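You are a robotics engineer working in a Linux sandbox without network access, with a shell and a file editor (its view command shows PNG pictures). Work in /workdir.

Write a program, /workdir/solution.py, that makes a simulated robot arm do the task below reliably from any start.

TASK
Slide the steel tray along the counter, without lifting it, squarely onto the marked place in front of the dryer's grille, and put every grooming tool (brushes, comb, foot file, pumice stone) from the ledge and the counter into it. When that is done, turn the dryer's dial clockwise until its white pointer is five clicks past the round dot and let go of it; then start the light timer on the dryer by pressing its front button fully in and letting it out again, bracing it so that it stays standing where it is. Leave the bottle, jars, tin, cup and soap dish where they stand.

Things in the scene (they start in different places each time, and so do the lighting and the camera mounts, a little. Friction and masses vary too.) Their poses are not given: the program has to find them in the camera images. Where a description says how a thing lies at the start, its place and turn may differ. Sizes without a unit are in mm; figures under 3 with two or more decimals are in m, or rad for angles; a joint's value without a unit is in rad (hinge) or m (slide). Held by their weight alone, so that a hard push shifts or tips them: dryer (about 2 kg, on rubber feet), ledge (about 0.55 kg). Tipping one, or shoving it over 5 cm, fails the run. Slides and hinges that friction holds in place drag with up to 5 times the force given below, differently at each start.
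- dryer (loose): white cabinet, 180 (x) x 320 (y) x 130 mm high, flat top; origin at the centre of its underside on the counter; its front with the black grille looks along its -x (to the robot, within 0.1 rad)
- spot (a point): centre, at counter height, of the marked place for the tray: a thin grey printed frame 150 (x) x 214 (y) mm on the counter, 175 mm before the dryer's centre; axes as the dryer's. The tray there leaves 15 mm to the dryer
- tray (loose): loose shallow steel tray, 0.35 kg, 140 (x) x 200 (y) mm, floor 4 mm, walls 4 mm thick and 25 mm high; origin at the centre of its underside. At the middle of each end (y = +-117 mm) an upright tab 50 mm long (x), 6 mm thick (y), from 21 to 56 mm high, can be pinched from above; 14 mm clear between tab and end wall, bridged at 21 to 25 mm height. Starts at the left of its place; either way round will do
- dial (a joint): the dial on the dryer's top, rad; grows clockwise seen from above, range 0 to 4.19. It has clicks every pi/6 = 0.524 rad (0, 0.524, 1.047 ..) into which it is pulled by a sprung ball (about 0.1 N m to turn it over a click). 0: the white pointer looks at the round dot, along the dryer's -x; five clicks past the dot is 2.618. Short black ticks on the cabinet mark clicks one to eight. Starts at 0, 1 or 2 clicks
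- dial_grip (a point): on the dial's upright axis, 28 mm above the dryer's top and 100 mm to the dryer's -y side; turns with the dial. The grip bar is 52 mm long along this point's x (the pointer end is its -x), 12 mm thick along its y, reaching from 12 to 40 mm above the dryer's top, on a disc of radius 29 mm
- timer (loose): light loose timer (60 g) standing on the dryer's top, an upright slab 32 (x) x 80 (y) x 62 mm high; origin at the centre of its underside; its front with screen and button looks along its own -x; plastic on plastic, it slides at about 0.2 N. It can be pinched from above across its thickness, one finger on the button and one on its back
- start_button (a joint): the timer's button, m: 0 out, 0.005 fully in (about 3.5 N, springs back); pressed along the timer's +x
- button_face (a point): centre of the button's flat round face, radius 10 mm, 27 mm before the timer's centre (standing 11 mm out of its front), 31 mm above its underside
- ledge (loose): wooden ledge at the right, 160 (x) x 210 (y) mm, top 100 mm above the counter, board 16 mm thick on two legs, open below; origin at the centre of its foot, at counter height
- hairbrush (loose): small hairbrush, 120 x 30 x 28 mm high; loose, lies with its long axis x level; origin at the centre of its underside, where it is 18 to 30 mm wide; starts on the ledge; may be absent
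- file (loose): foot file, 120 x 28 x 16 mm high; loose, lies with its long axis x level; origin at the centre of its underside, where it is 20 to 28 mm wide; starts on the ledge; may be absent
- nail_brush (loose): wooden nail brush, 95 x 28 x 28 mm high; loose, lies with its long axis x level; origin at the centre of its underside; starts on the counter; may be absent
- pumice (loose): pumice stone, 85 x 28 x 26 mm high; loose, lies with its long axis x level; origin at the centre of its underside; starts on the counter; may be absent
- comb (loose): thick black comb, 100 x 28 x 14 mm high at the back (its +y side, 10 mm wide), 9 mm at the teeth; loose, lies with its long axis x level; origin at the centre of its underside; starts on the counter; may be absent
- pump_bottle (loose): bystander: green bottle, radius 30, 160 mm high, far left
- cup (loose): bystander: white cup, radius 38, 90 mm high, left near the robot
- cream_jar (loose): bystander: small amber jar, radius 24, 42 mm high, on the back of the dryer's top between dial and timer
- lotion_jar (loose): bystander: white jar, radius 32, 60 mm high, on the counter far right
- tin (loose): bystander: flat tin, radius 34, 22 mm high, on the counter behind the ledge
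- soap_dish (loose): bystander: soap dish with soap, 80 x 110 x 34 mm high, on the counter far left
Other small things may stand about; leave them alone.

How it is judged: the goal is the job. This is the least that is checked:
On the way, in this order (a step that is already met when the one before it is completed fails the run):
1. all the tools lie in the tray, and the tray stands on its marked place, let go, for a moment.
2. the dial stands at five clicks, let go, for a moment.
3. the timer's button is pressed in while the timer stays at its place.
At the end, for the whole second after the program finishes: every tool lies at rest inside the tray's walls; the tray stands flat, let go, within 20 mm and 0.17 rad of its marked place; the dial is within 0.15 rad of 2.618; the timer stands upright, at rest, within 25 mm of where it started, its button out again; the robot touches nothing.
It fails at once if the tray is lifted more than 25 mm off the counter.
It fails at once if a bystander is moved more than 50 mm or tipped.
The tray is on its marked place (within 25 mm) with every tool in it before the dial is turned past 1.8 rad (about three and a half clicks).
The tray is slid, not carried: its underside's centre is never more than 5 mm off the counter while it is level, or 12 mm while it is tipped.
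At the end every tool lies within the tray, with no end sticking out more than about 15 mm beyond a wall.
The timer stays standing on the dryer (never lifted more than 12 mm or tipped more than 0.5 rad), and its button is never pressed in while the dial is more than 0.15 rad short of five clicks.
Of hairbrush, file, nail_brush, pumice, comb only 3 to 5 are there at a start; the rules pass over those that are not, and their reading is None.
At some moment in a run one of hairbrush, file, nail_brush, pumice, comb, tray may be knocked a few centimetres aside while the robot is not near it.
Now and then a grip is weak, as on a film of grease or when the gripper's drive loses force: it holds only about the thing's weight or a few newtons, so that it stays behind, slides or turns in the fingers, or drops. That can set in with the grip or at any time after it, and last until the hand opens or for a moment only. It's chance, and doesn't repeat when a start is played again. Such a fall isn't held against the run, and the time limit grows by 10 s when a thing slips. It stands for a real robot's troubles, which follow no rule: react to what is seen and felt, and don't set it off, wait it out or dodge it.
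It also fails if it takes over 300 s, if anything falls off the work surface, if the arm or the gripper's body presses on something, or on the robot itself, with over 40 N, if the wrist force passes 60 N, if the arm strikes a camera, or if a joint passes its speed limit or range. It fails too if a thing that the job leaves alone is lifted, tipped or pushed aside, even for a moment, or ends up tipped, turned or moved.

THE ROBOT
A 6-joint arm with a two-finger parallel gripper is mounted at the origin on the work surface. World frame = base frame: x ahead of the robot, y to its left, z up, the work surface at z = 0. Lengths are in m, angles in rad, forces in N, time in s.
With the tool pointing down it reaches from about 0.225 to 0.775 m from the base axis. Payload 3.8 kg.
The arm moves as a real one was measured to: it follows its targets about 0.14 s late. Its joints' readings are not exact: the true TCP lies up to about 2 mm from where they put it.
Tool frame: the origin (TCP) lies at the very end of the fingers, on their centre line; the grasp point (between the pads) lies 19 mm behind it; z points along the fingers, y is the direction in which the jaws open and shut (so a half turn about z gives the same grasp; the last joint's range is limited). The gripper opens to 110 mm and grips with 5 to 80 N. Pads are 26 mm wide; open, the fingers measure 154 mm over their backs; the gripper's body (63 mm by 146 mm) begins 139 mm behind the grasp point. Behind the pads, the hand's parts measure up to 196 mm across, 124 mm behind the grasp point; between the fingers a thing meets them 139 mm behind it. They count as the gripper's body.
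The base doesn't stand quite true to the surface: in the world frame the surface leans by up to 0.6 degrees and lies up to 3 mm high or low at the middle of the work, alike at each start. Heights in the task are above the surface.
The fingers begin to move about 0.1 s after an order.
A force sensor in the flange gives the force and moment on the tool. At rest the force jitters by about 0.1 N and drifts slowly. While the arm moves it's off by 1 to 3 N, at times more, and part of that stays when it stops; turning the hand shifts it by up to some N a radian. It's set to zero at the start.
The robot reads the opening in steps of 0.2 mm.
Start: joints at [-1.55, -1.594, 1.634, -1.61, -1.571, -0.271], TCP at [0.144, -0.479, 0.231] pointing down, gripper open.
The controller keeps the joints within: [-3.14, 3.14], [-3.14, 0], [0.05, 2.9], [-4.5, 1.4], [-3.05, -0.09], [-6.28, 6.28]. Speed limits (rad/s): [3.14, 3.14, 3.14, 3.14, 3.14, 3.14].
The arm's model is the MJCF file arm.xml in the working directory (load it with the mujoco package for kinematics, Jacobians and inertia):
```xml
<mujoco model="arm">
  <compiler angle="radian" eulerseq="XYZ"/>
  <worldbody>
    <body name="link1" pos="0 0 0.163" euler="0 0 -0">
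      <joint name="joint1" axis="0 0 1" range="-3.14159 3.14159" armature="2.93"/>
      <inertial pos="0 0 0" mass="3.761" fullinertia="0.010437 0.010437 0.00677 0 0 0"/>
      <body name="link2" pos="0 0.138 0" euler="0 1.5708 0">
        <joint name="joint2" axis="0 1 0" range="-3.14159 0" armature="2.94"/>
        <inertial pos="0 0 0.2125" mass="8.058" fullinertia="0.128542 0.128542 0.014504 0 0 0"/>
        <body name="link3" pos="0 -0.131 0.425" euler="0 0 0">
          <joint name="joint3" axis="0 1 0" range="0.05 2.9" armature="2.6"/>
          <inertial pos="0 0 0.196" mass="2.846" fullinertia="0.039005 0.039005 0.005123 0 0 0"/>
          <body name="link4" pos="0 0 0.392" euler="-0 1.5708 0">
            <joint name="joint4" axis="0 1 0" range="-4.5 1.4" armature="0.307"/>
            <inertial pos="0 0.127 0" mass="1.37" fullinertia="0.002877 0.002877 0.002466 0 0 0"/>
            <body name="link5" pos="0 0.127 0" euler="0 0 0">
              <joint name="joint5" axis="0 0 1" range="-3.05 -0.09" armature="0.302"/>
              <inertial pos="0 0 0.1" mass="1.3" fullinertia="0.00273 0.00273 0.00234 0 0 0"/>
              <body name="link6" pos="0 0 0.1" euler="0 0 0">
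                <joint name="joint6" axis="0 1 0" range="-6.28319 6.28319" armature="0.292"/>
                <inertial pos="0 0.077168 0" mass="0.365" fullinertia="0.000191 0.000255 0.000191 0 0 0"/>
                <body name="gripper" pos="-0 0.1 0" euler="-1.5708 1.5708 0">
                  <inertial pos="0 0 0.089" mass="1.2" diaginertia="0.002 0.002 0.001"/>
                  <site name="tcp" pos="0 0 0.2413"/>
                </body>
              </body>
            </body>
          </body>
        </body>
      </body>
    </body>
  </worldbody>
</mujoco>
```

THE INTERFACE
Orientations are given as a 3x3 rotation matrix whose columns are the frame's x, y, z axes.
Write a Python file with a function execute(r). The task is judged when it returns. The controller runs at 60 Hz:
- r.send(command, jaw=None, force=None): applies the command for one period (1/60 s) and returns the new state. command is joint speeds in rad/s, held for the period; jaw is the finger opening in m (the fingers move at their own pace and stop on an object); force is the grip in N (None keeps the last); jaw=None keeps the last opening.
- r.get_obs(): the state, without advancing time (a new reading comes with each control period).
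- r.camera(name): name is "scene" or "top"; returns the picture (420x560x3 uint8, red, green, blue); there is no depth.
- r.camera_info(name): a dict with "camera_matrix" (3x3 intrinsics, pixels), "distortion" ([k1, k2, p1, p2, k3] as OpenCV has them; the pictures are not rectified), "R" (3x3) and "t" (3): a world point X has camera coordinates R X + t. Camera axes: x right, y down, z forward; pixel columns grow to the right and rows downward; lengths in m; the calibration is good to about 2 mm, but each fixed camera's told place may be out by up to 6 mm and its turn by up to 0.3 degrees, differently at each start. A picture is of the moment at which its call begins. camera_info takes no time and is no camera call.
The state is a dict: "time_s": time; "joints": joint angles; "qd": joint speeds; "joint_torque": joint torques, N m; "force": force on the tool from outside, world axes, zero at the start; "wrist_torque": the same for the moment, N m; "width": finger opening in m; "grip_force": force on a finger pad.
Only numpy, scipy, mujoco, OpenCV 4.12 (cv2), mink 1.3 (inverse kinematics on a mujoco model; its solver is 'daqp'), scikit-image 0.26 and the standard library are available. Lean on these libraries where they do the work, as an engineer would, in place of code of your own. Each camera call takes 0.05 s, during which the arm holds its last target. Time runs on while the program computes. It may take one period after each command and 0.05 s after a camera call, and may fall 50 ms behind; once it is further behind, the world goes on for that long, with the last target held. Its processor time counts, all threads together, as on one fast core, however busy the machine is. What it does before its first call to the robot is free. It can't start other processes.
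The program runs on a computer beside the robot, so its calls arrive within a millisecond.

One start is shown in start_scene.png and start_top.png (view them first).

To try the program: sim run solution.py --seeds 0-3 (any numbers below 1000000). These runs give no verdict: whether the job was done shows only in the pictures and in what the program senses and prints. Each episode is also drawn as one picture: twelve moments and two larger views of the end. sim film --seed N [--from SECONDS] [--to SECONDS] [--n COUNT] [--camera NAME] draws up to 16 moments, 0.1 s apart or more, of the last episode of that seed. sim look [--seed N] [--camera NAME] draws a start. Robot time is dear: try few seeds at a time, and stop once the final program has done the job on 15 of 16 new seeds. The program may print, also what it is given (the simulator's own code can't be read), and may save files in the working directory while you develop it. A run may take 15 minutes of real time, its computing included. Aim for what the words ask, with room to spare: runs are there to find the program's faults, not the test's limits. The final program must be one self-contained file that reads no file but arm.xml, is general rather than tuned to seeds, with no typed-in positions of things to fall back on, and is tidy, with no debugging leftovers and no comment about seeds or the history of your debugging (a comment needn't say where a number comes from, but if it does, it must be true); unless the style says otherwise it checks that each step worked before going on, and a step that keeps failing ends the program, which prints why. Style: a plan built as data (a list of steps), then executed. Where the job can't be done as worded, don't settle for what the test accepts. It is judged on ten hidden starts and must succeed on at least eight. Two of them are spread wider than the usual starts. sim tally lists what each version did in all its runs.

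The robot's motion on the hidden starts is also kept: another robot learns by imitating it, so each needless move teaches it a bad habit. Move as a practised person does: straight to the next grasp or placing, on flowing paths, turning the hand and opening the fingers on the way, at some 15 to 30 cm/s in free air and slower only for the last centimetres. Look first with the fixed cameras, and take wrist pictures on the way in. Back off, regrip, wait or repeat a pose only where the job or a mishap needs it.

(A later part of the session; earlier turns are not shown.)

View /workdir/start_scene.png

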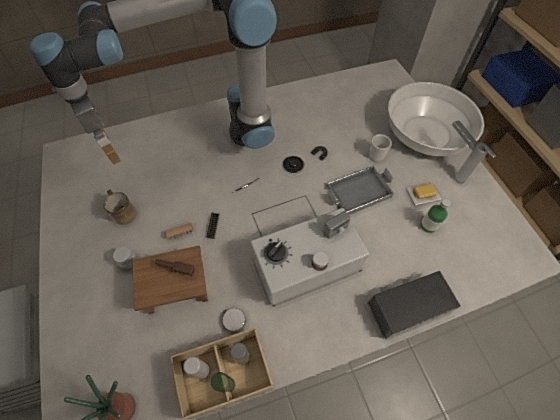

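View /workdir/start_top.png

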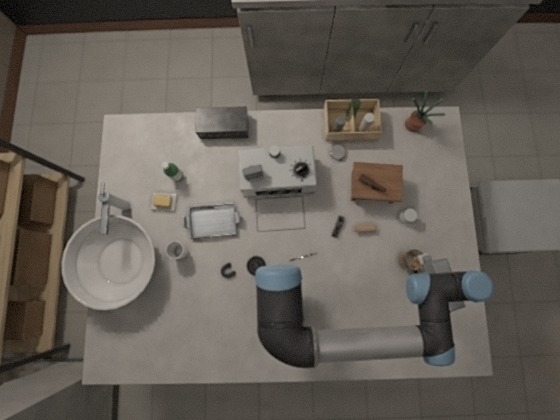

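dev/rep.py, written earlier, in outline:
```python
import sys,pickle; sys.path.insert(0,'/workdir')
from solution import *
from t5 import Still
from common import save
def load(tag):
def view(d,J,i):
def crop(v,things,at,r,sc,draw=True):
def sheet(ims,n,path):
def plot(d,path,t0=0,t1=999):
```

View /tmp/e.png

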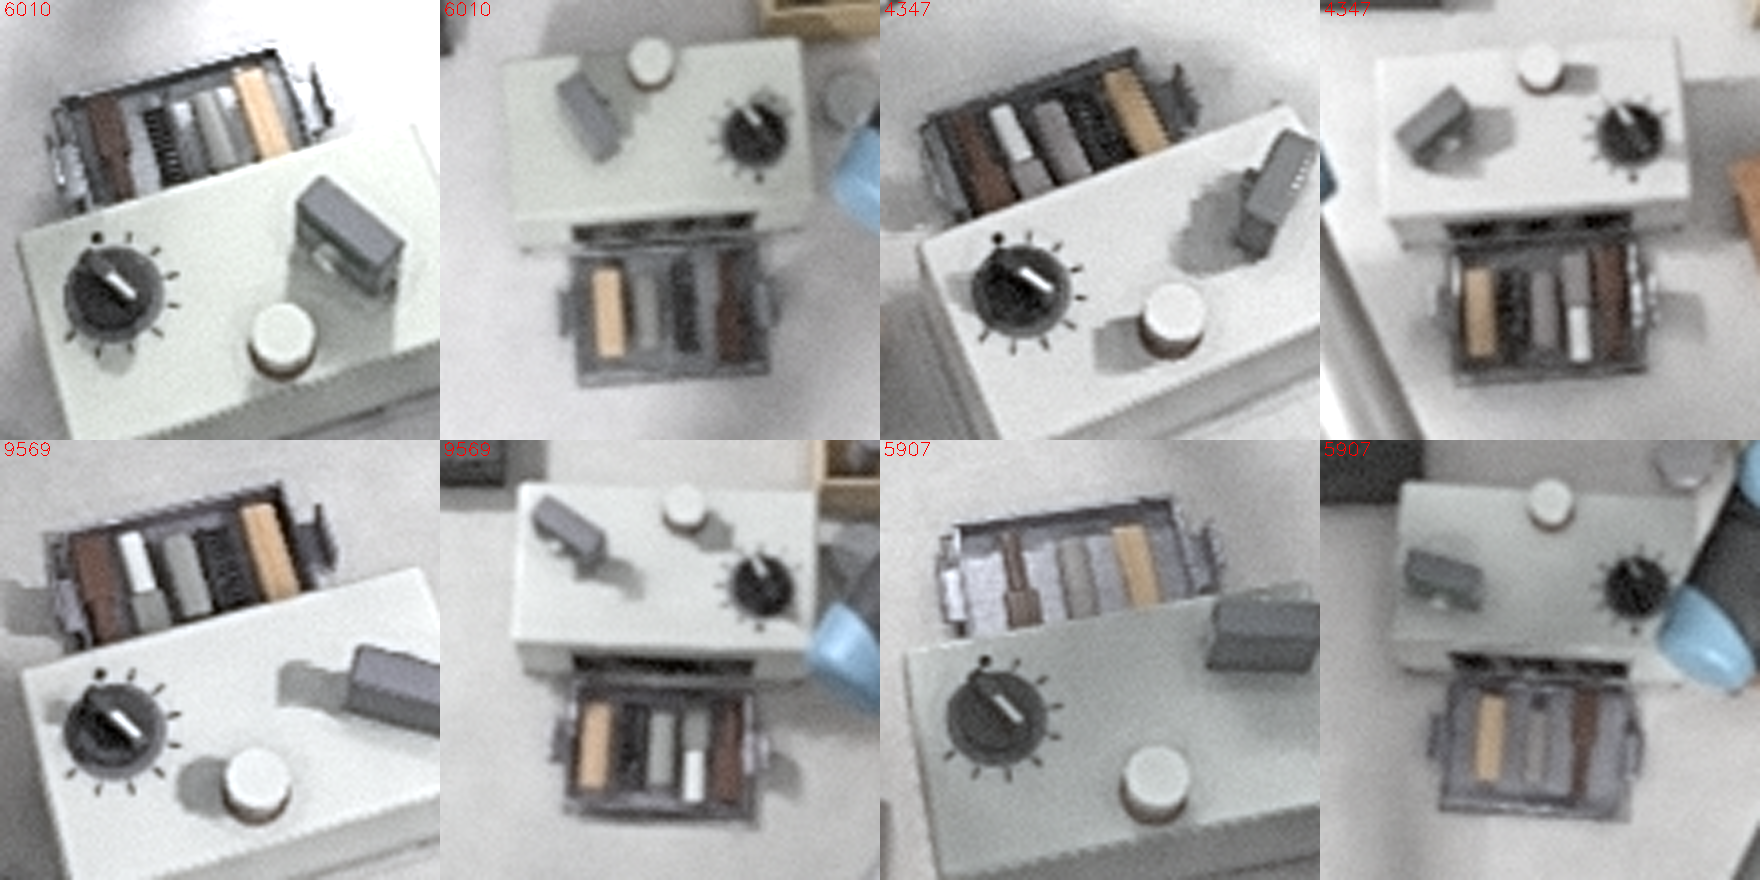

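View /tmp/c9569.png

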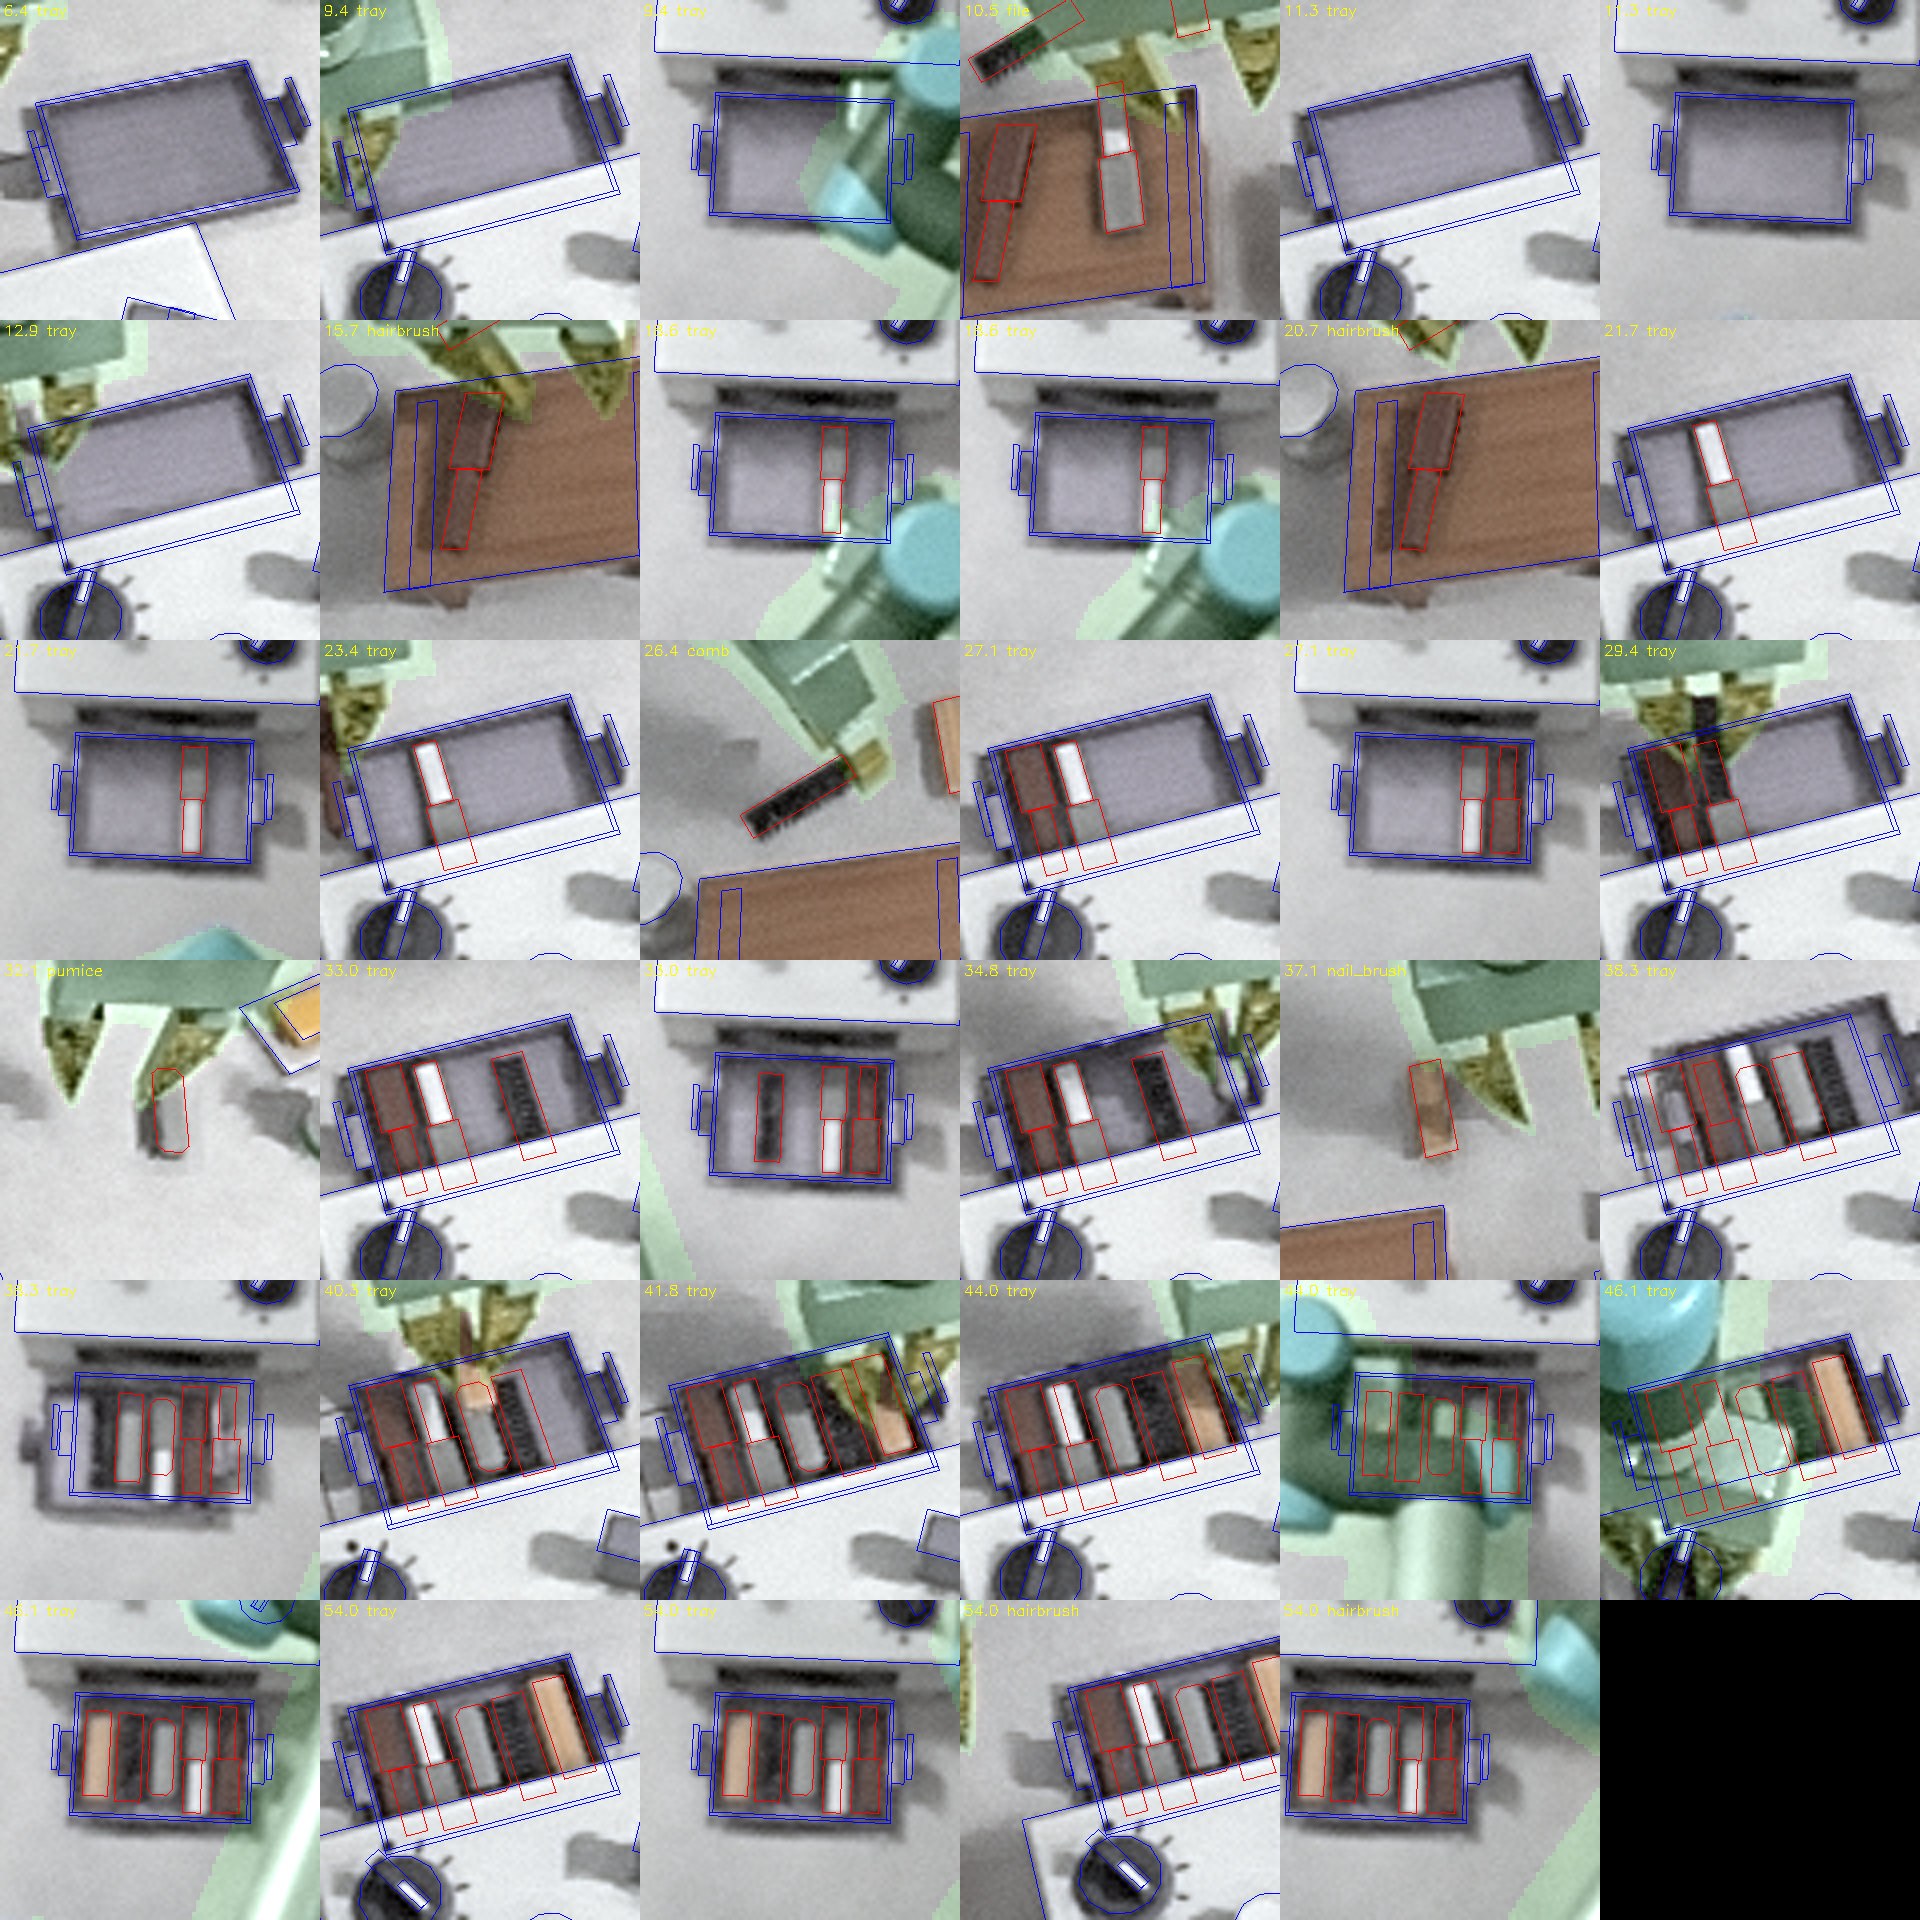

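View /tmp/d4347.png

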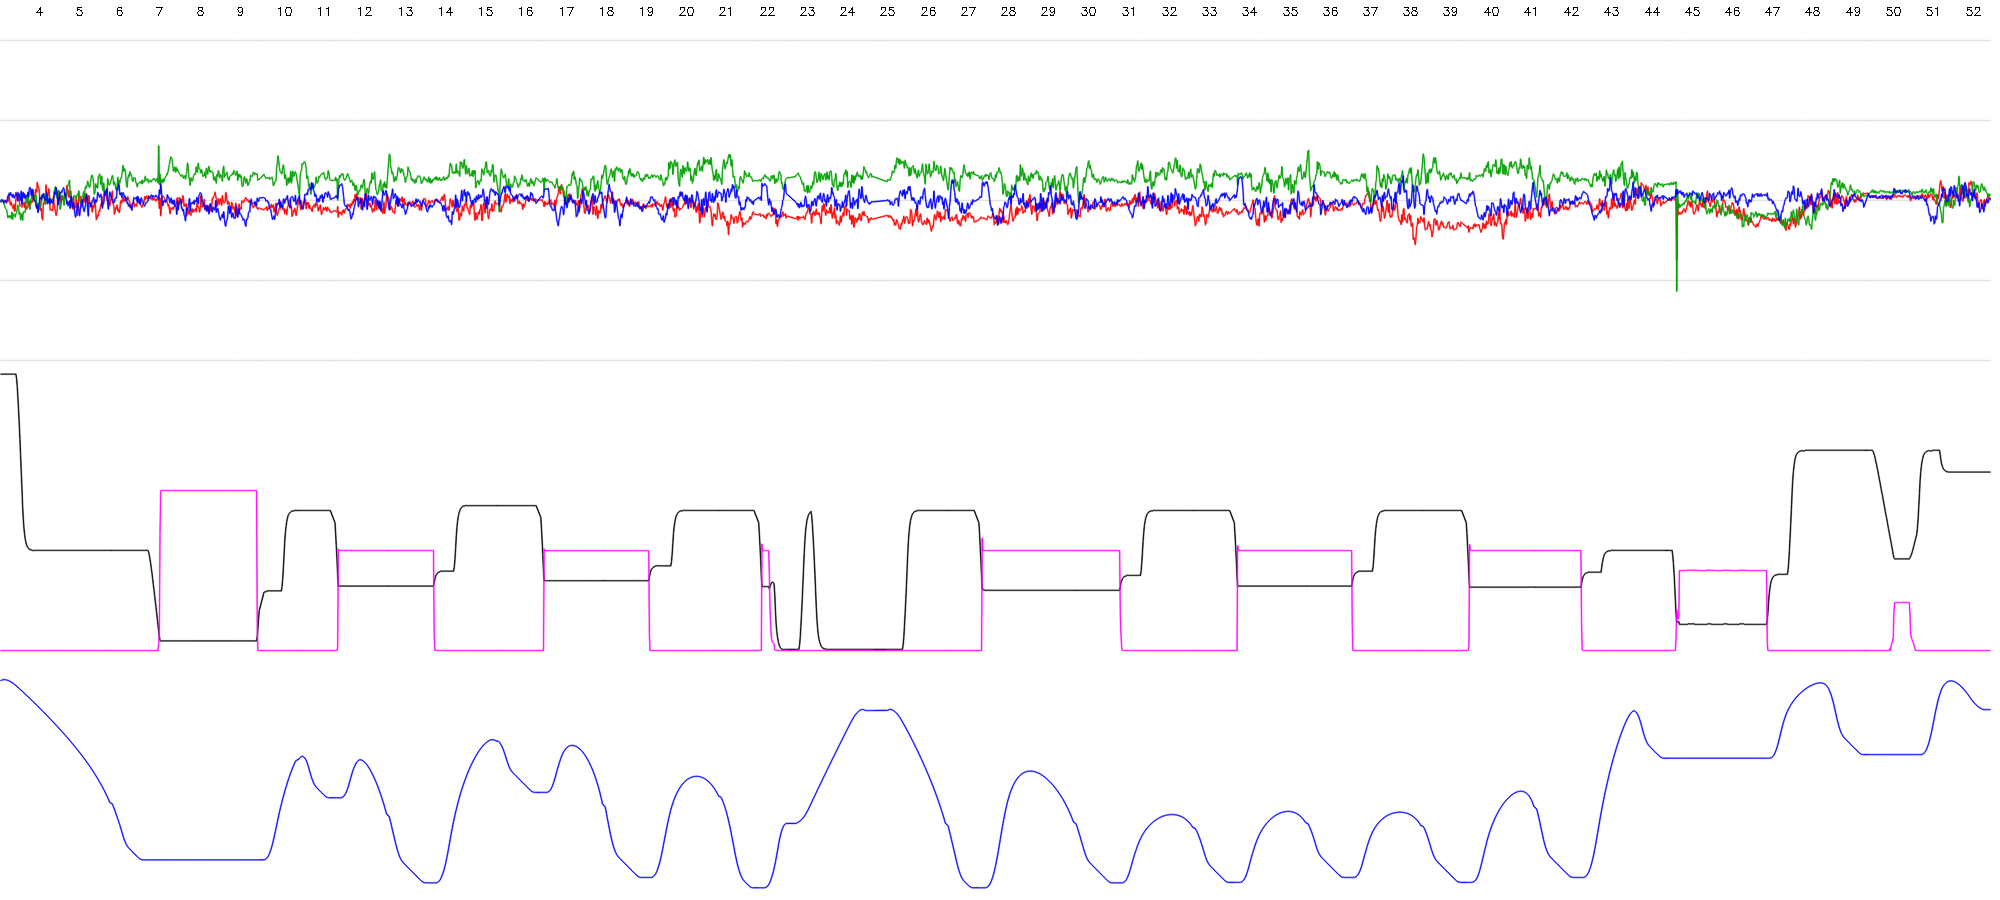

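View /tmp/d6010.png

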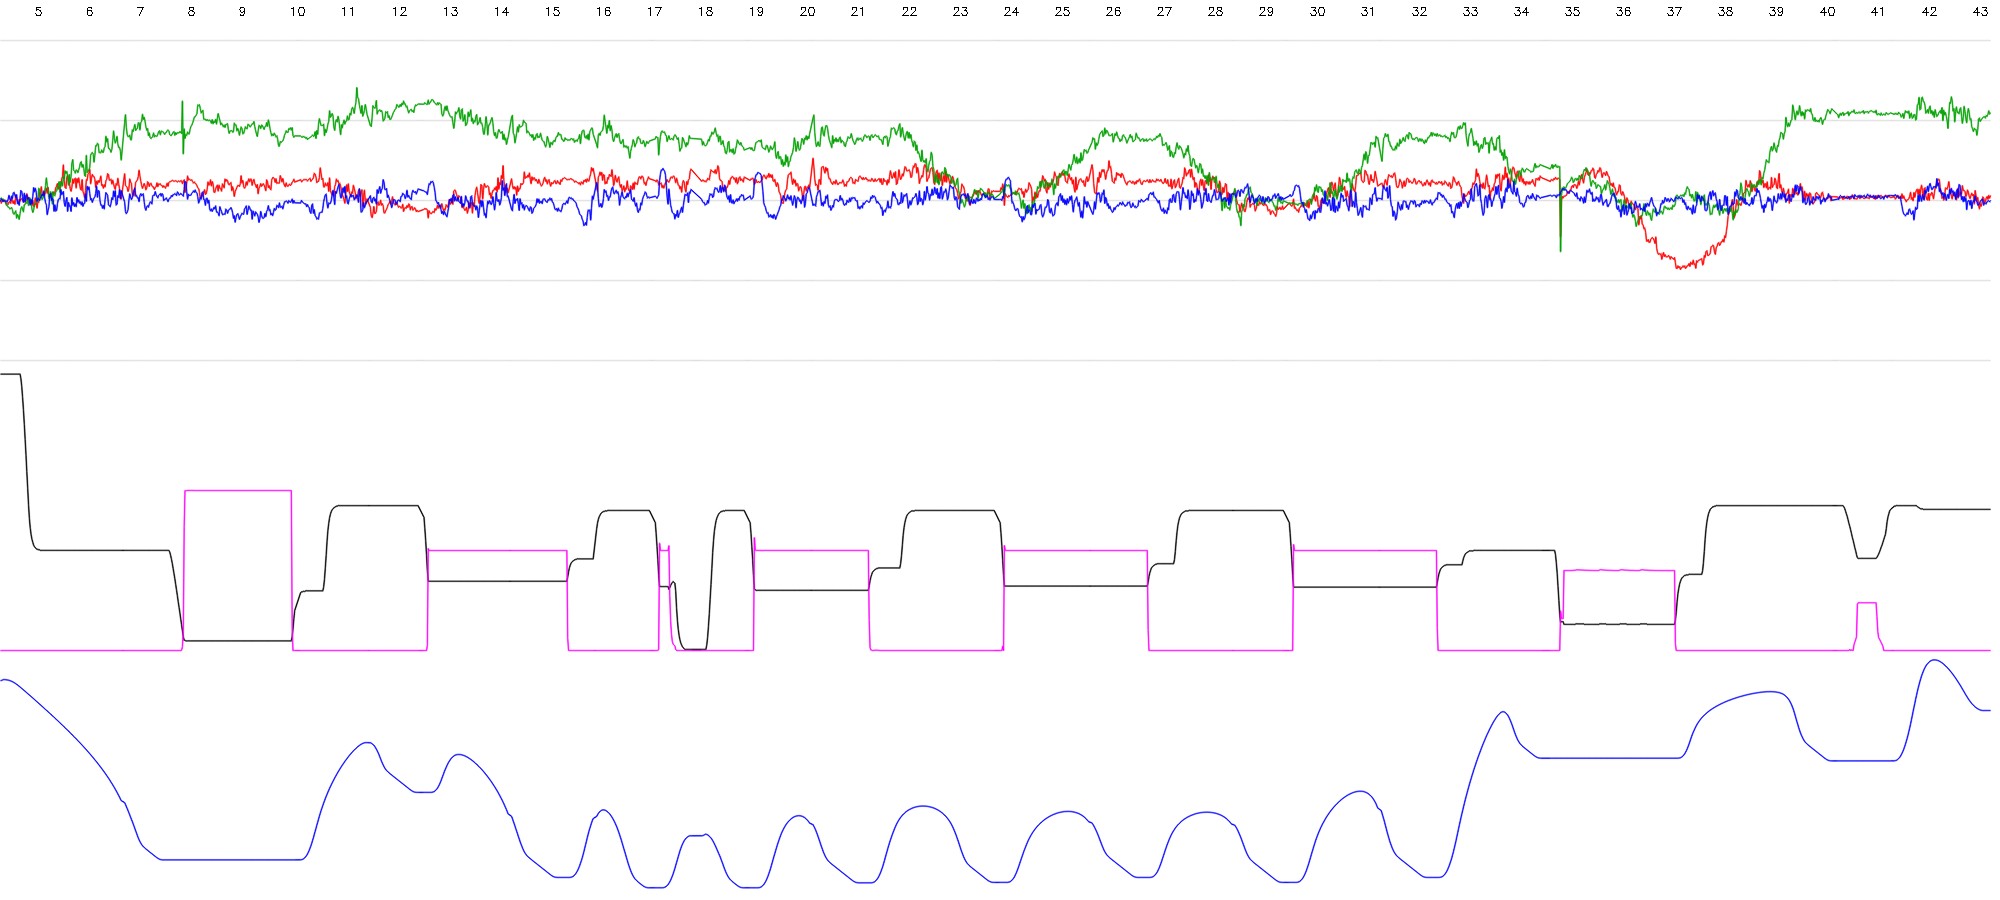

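```bash
cd /workdir; sim tally; cat > dev/ser.py <<'E'
from rep import *
d,J=load(sys.argv[1])
for o,p,j,f in d['L']:
    if float(sys.argv[2])<o['time_s']<float(sys.argv[3]):
        J.arm.state=o; print('%.2f'%o['time_s'],(J.arm.hand()[0]*1000).round(1),'yaw %.2f w %.1f gf %.1f'%(p[3],o['width']*1000,o['grip_force']),o['force'].round(1))
E
python dev/ser.py 6010 17.05 17.6; echo;  python dev/ser.py 4347 21.85 22.35; echo; python dev/ser.py 4347 27.3 27.6;  python dev/ser.py 9569 27.1 27.5; python dev/ser.py 5907 27.9 30.5 | awk 'NR%6==0'
```

```text
version 1, dev/grab.py: 2 runs, on seeds 0-1; peak wrist force 0 N, highest fall 0 mm, largest shift of a thing to be left alone 0 mm
version 2, dev/grab.py: 18 runs, on seeds 2-19; peak wrist force 0 N, highest fall 0 mm, largest shift of a thing to be left alone 0 mm
version 3, dev/explore.py: 1 runs, on seeds 0; peak wrist force 31 N, highest fall 0 mm, largest shift of a thing to be left alone 0 mm
version 4, dev/explore.py: 1 runs, on seeds 0; peak wrist force 17 N, highest fall 0 mm, largest shift of a thing to be left alone 0 mm
version 5, dev/wrap.py: 5 runs, on seeds 0-4; peak wrist force 13 N, highest fall 0 mm, largest shift of a thing to be left alone 4 mm
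The program as it stands hasn't run.
17.17 [ 352.9 -235.4    3.6] yaw 3.06 w 51.1 gf 0.0 [2.5 7.7 0.5]
17.18 [ 352.9 -235.4    3.5] yaw 3.06 w 46.9 gf 0.0 [2.3 8.  0.4]
17.20 [ 352.9 -235.4    3.4] yaw 3.06 w 41.7 gf 0.0 [2.6 7.9 0.3]
17.22 [ 352.9 -235.4    3.3] yaw 3.06 w 36.2 gf 0.0 [2.4 7.9 0.5]
17.23 [ 352.9 -235.4    3.2] yaw 3.06 w 30.0 gf 0.3 [1.9 5.7 0.7]
17.25 [ 352.9 -235.4    3.2] yaw 3.06 w 25.6 gf 26.8 [2.1 7.  2.5]
17.27 [ 352.9 -235.5    3.2] yaw 3.06 w 25.6 gf 25.0 [2.1 8.  3.3]
17.28 [ 352.9 -235.5    3.2] yaw 3.06 w 25.6 gf 25.0 [2.2 8.6 3.8]
17.30 [ 352.9 -235.5    3.2] yaw 3.06 w 25.6 gf 25.0 [1.6 8.7 3.8]
17.32 [ 353.  -235.5    3.2] yaw 3.06 w 25.6 gf 25.0 [1.9 8.5 4. ]
17.33 [ 353.  -235.5    3.2] yaw 3.06 w 25.6 gf 25.0 [1.6 8.5 3.8]
17.35 [ 353.  -235.5    3.2] yaw 3.06 w 25.6 gf 25.0 [1.9 8.6 3.7]
17.37 [ 353.  -235.5    3.2] yaw 3.06 w 25.6 gf 25.0 [2.2 8.2 3.2]
17.38 [ 353.  -235.5    3.2] yaw 3.06 w 25.6 gf 25.0 [2.3 8.1 1.8]
17.40 [ 352.9 -235.5    3.2] yaw 3.06 w 25.6 gf 25.0 [2.6 7.4 0.4]
17.42 [ 352.9 -235.4    3.3] yaw 3.06 w 25.6 gf 25.0 [ 2.4  7.8 -0.4]
17.43 [ 352.9 -235.4    3.5] yaw 3.06 w 24.5 gf 26.2 [2.3 8.1 1.4]
17.45 [ 352.9 -235.4    3.8] yaw 3.06 w 25.1 gf 13.7 [2.5 7.7 0.4]
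17.47 [ 352.9 -235.4    4.2] yaw 3.06 w 26.0 gf 7.4 [ 2.9  7.6 -0.6]
17.48 [ 352.8 -235.3    4.7] yaw 3.06 w 26.6 gf 4.1 [ 2.9  7.8 -1. ]
17.50 [ 352.8 -235.3    5.4] yaw 3.06 w 27.3 gf 2.3 [ 2.8  7.7 -1.5]
17.52 [ 352.8 -235.3    6.3] yaw 3.06 w 27.5 gf 1.6 [ 3.   7.6 -1.6]
17.53 [ 352.7 -235.2    7.3] yaw 3.06 w 27.3 gf 1.4 [ 3.   8.  -1.6]
17.55 [ 352.7 -235.2    8.6] yaw 3.06 w 26.8 gf 1.1 [ 2.7  8.2 -2.3]
17.57 [ 352.7 -235.2   10.1] yaw 3.06 w 23.9 gf 0.3 [ 2.2  8.1 -1.8]
17.58 [ 352.7 -235.2   11.8] yaw 3.06 w 17.0 gf 0.0 [ 2.8  7.9 -1.9]

21.86 [ 432.1 -447.9    6. ] yaw 3.89 w 56.0 gf 0.0 [-1.7  2.5 -0. ]
21.98 [ 432.1 -447.9    3.6] yaw 3.89 w 51.1 gf 0.0 [-1.8  2.5  0.4]
21.99 [ 432.1 -447.9    3.4] yaw 3.89 w 46.9 gf 0.0 [-1.7  2.6  0.2]
22.01 [ 432.1 -447.9    3.3] yaw 3.89 w 41.7 gf 0.0 [-1.6  2.5  0.4]
22.02 [ 432.1 -447.9    3.3] yaw 3.89 w 36.2 gf 0.0 [-2.   2.4  0.4]
22.04 [ 432.1 -447.9    3.2] yaw 3.89 w 30.0 gf 0.0 [-1.9  2.6  0. ]
22.06 [ 432.1 -448.     3.2] yaw 3.89 w 25.6 gf 26.6 [-1.8  2.7  2.2]
22.07 [ 432.1 -448.     3.2] yaw 3.89 w 25.6 gf 25.0 [-1.8  2.8  1.7]
22.09 [ 432.1 -448.     3.2] yaw 3.89 w 25.6 gf 25.0 [-1.8  2.7  1.8]
22.11 [ 432.2 -448.     3.2] yaw 3.89 w 25.6 gf 25.0 [-2.1  3.1  1.9]
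22.12 [ 432.2 -448.     3.2] yaw 3.89 w 25.6 gf 25.0 [-2.   3.2  2.1]
22.14 [ 432.2 -448.     3.1] yaw 3.89 w 25.6 gf 25.0 [-2.1  3.2  2. ]
22.16 [ 432.2 -448.     3.2] yaw 3.89 w 25.6 gf 25.0 [-2.3  2.9  1.8]
22.18 [ 432.2 -448.     3.2] yaw 3.89 w 25.6 gf 25.0 [-1.7  3.   1.8]
22.19 [ 432.2 -448.     3.2] yaw 3.89 w 25.6 gf 25.0 [-1.9  2.8  0.8]
22.21 [ 432.2 -448.     3.2] yaw 3.89 w 25.6 gf 25.0 [-1.6  2.8 -0. ]
22.23 [ 432.1 -448.     3.3] yaw 3.89 w 25.6 gf 25.0 [-1.6  2.8 -0.6]
22.24 [ 432.1 -447.9    3.5] yaw 3.89 w 24.7 gf 18.6 [-1.7  2.5  0.2]
22.26 [ 432.1 -447.9    3.7] yaw 3.89 w 25.6 gf 10.1 [-1.8  2.4 -0.3]
22.27 [ 432.1 -447.9    4.1] yaw 3.89 w 26.4 gf 5.5 [-2.   2.5 -0.1]
22.29 [ 432.  -447.9    4.6] yaw 3.89 w 27.1 gf 3.1 [-2.   3.  -0.8]
22.31 [ 432.  -447.8    5.3] yaw 3.89 w 27.3 gf 2.4 [-1.8  3.1 -1.4]
22.32 [ 432.  -447.8    6.2] yaw 3.89 w 27.3 gf 2.0 [-1.8  2.7 -0.9]
22.34 [ 432.  -447.8    7.2] yaw 3.89 w 27.1 gf 1.8 [-1.5  3.  -1.4]

27.32 [ 427.1 -442.4    6.3] yaw 3.88 w 56.0 gf 0.0 [-2.1  3.6 -0.1]
27.33 [ 427.1 -442.4    5.7] yaw 3.88 w 56.0 gf 0.0 [-2.7  3.3 -0.1]
27.45 [ 427.2 -442.5    3.5] yaw 3.88 w 51.1 gf 0.0 [-2.4  3.1  0.2]
27.47 [ 427.2 -442.5    3.4] yaw 3.88 w 46.9 gf 0.0 [-2.3  2.7  0.4]
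27.48 [ 427.2 -442.5    3.3] yaw 3.88 w 41.7 gf 0.0 [-2.3  2.7  0.5]
27.50 [ 427.2 -442.5    3.2] yaw 3.88 w 36.2 gf 0.0 [-2.1  3.   0.4]
27.52 [ 427.2 -442.5    3.2] yaw 3.88 w 30.0 gf 0.0 [-2.1  3.1  0.4]
27.53 [ 427.2 -442.5    3.1] yaw 3.88 w 24.7 gf 28.1 [-2.3  2.5  2.1]
27.55 [ 427.2 -442.6    3.1] yaw 3.88 w 24.3 gf 25.0 [-2.3  2.7  2.3]
27.57 [ 427.3 -442.6    3.2] yaw 3.88 w 24.3 gf 25.0 [-2.2  2.7  1.9]
27.58 [ 427.3 -442.6    3.2] yaw 3.88 w 24.3 gf 25.0 [-2.3  3.1  1.8]
27.11 [ 347.1 -431.9    5.7] yaw 1.91 w 56.0 gf 0.0 [ 0.2 -0.4 -1. ]
27.23 [ 347.1 -432.     3.5] yaw 1.91 w 51.1 gf 0.0 [ 0.1 -0.4 -0.3]
27.24 [ 347.1 -432.     3.4] yaw 1.91 w 46.9 gf 0.0 [-0.1 -0.4 -0.4]
27.26 [ 347.1 -432.     3.3] yaw 1.91 w 41.7 gf 0.0 [-0.3 -0.5 -0.7]
27.27 [ 347.1 -432.     3.2] yaw 1.91 w 36.2 gf 0.0 [-0.5 -0.4 -0.2]
27.29 [ 347.1 -432.     3.2] yaw 1.91 w 30.0 gf 0.0 [-0.3 -0.4 -0.2]
27.31 [ 347.1 -432.     3.1] yaw 1.91 w 25.6 gf 26.6 [0.2 0.4 1.6]
27.32 [ 347.1 -432.     3.1] yaw 1.91 w 25.6 gf 25.0 [-0.7  0.2  1.3]
27.34 [ 347.1 -432.     3.1] yaw 1.91 w 25.6 gf 25.0 [-0.5  0.   1.5]
27.36 [ 347.1 -432.1    3.1] yaw 1.91 w 25.6 gf 25.0 [-0.5 -0.1  1.4]
27.38 [ 347.1 -432.1    3.1] yaw 1.91 w 25.6 gf 25.0 [-0.6 -0.1  1.8]
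27.39 [ 347.1 -432.1    3.1] yaw 1.91 w 25.6 gf 25.0 [-0.6  0.4  1.7]
27.41 [ 347.1 -432.1    3.1] yaw 1.91 w 25.6 gf 25.0 [-0.8 -0.1  1.4]
27.43 [ 347.2 -432.1    3.1] yaw 1.91 w 25.6 gf 25.0 [-0.3 -0.3  1.2]
27.44 [ 347.2 -432.1    3.2] yaw 1.91 w 25.6 gf 25.0 [-0.1 -0.5  0. ]
27.46 [ 347.1 -432.1    3.2] yaw 1.91 w 25.6 gf 25.0 [-0.2 -0.6 -1.2]
27.48 [ 347.1 -432.     3.3] yaw 1.91 w 25.6 gf 25.0 [-0.4 -0.3 -1.3]
27.49 [ 347.1 -432.     3.4] yaw 1.91 w 25.6 gf 25.0 [-0.2 -0.4 -1.4]
28.09 [654.5 -74.9 147.2] yaw 2.52 w 40.0 gf 0.0 [ 2.4 -1.6  0.3]
28.19 [654.5 -74.9 147.1] yaw 2.52 w 20.0 gf 0.0 [ 2.7 -1.9  0.2]
28.29 [654.8 -74.5 147.1] yaw 2.52 w 10.7 gf 20.0 [5.1 0.2 0.1]
28.39 [654.8 -74.4 147.1] yaw 2.50 w 10.7 gf 20.0 [ 4.3 -0.3  0.6]
28.49 [654.9 -74.4 147.1] yaw 2.43 w 10.7 gf 20.0 [ 3.9 -0.1  0. ]
28.59 [654.9 -74.4 147. ] yaw 2.31 w 10.7 gf 20.0 [3.3 1.1 0.6]
28.69 [654.9 -74.3 147. ] yaw 2.18 w 10.7 gf 20.0 [ 2.7 -0.1  1.5]
28.79 [655.  -74.3 147.1] yaw 2.05 w 10.7 gf 20.0 [ 3.3  1.1 -0.2]
28.89 [655.  -74.2 147.1] yaw 1.92 w 10.4 gf 20.0 [2.  2.  0.4]
28.99 [655.1 -74.2 147.1] yaw 1.79 w 10.7 gf 20.0 [ 2.1  2.5 -0.3]
29.09 [655.2 -74.1 147.1] yaw 1.66 w 10.7 gf 20.0 [1.9 2.  0.5]
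29.19 [655.3 -74.1 147. ] yaw 1.53 w 10.7 gf 20.0 [0.6 2.1 0.7]
29.29 [655.4 -74.1 147.1] yaw 1.40 w 10.4 gf 20.0 [1.3 1.2 0.5]
29.39 [655.4 -74.1 147.1] yaw 1.27 w 10.7 gf 20.0 [2.1 3.2 0.3]
29.49 [655.5 -74.1 147.1] yaw 1.14 w 10.7 gf 20.0 [ 1.5  3.7 -1.1]
29.59 [655.6 -74.1 147.1] yaw 1.01 w 10.7 gf 20.0 [0.6 3.6 0.1]
29.69 [655.7 -74.1 147.1] yaw 0.88 w 10.4 gf 20.0 [2.2 4.2 0.3]
29.79 [655.8 -74.2 147.1] yaw 0.75 w 10.7 gf 20.0 [2.4 4.1 0.6]
29.89 [655.9 -74.2 147.1] yaw 0.62 w 10.7 gf 20.0 [1.3 4.4 1.1]
29.99 [655.9 -74.3 147.1] yaw 0.51 w 10.7 gf 20.0 [1.5 4.8 0.9]
30.09 [656.  -74.4 147.1] yaw 0.44 w 10.4 gf 20.0 [0.9 5.8 1. ]
30.19 [656.  -74.4 147.1] yaw 0.42 w 10.4 gf 20.0 [1.3 6.1 0.6]
30.29 [656.  -74.4 147.1] yaw 0.42 w 10.4 gf 20.0 [1.6 6.6 0. ]
30.39 [656.  -74.5 147.1] yaw 0.42 w 10.7 gf 20.0 [ 1.7  6.6 -0.4]
30.49 [656.  -74.4 147. ] yaw 0.42 w 15.3 gf 0.0 [ 1.3  7.3 -0.3]
```

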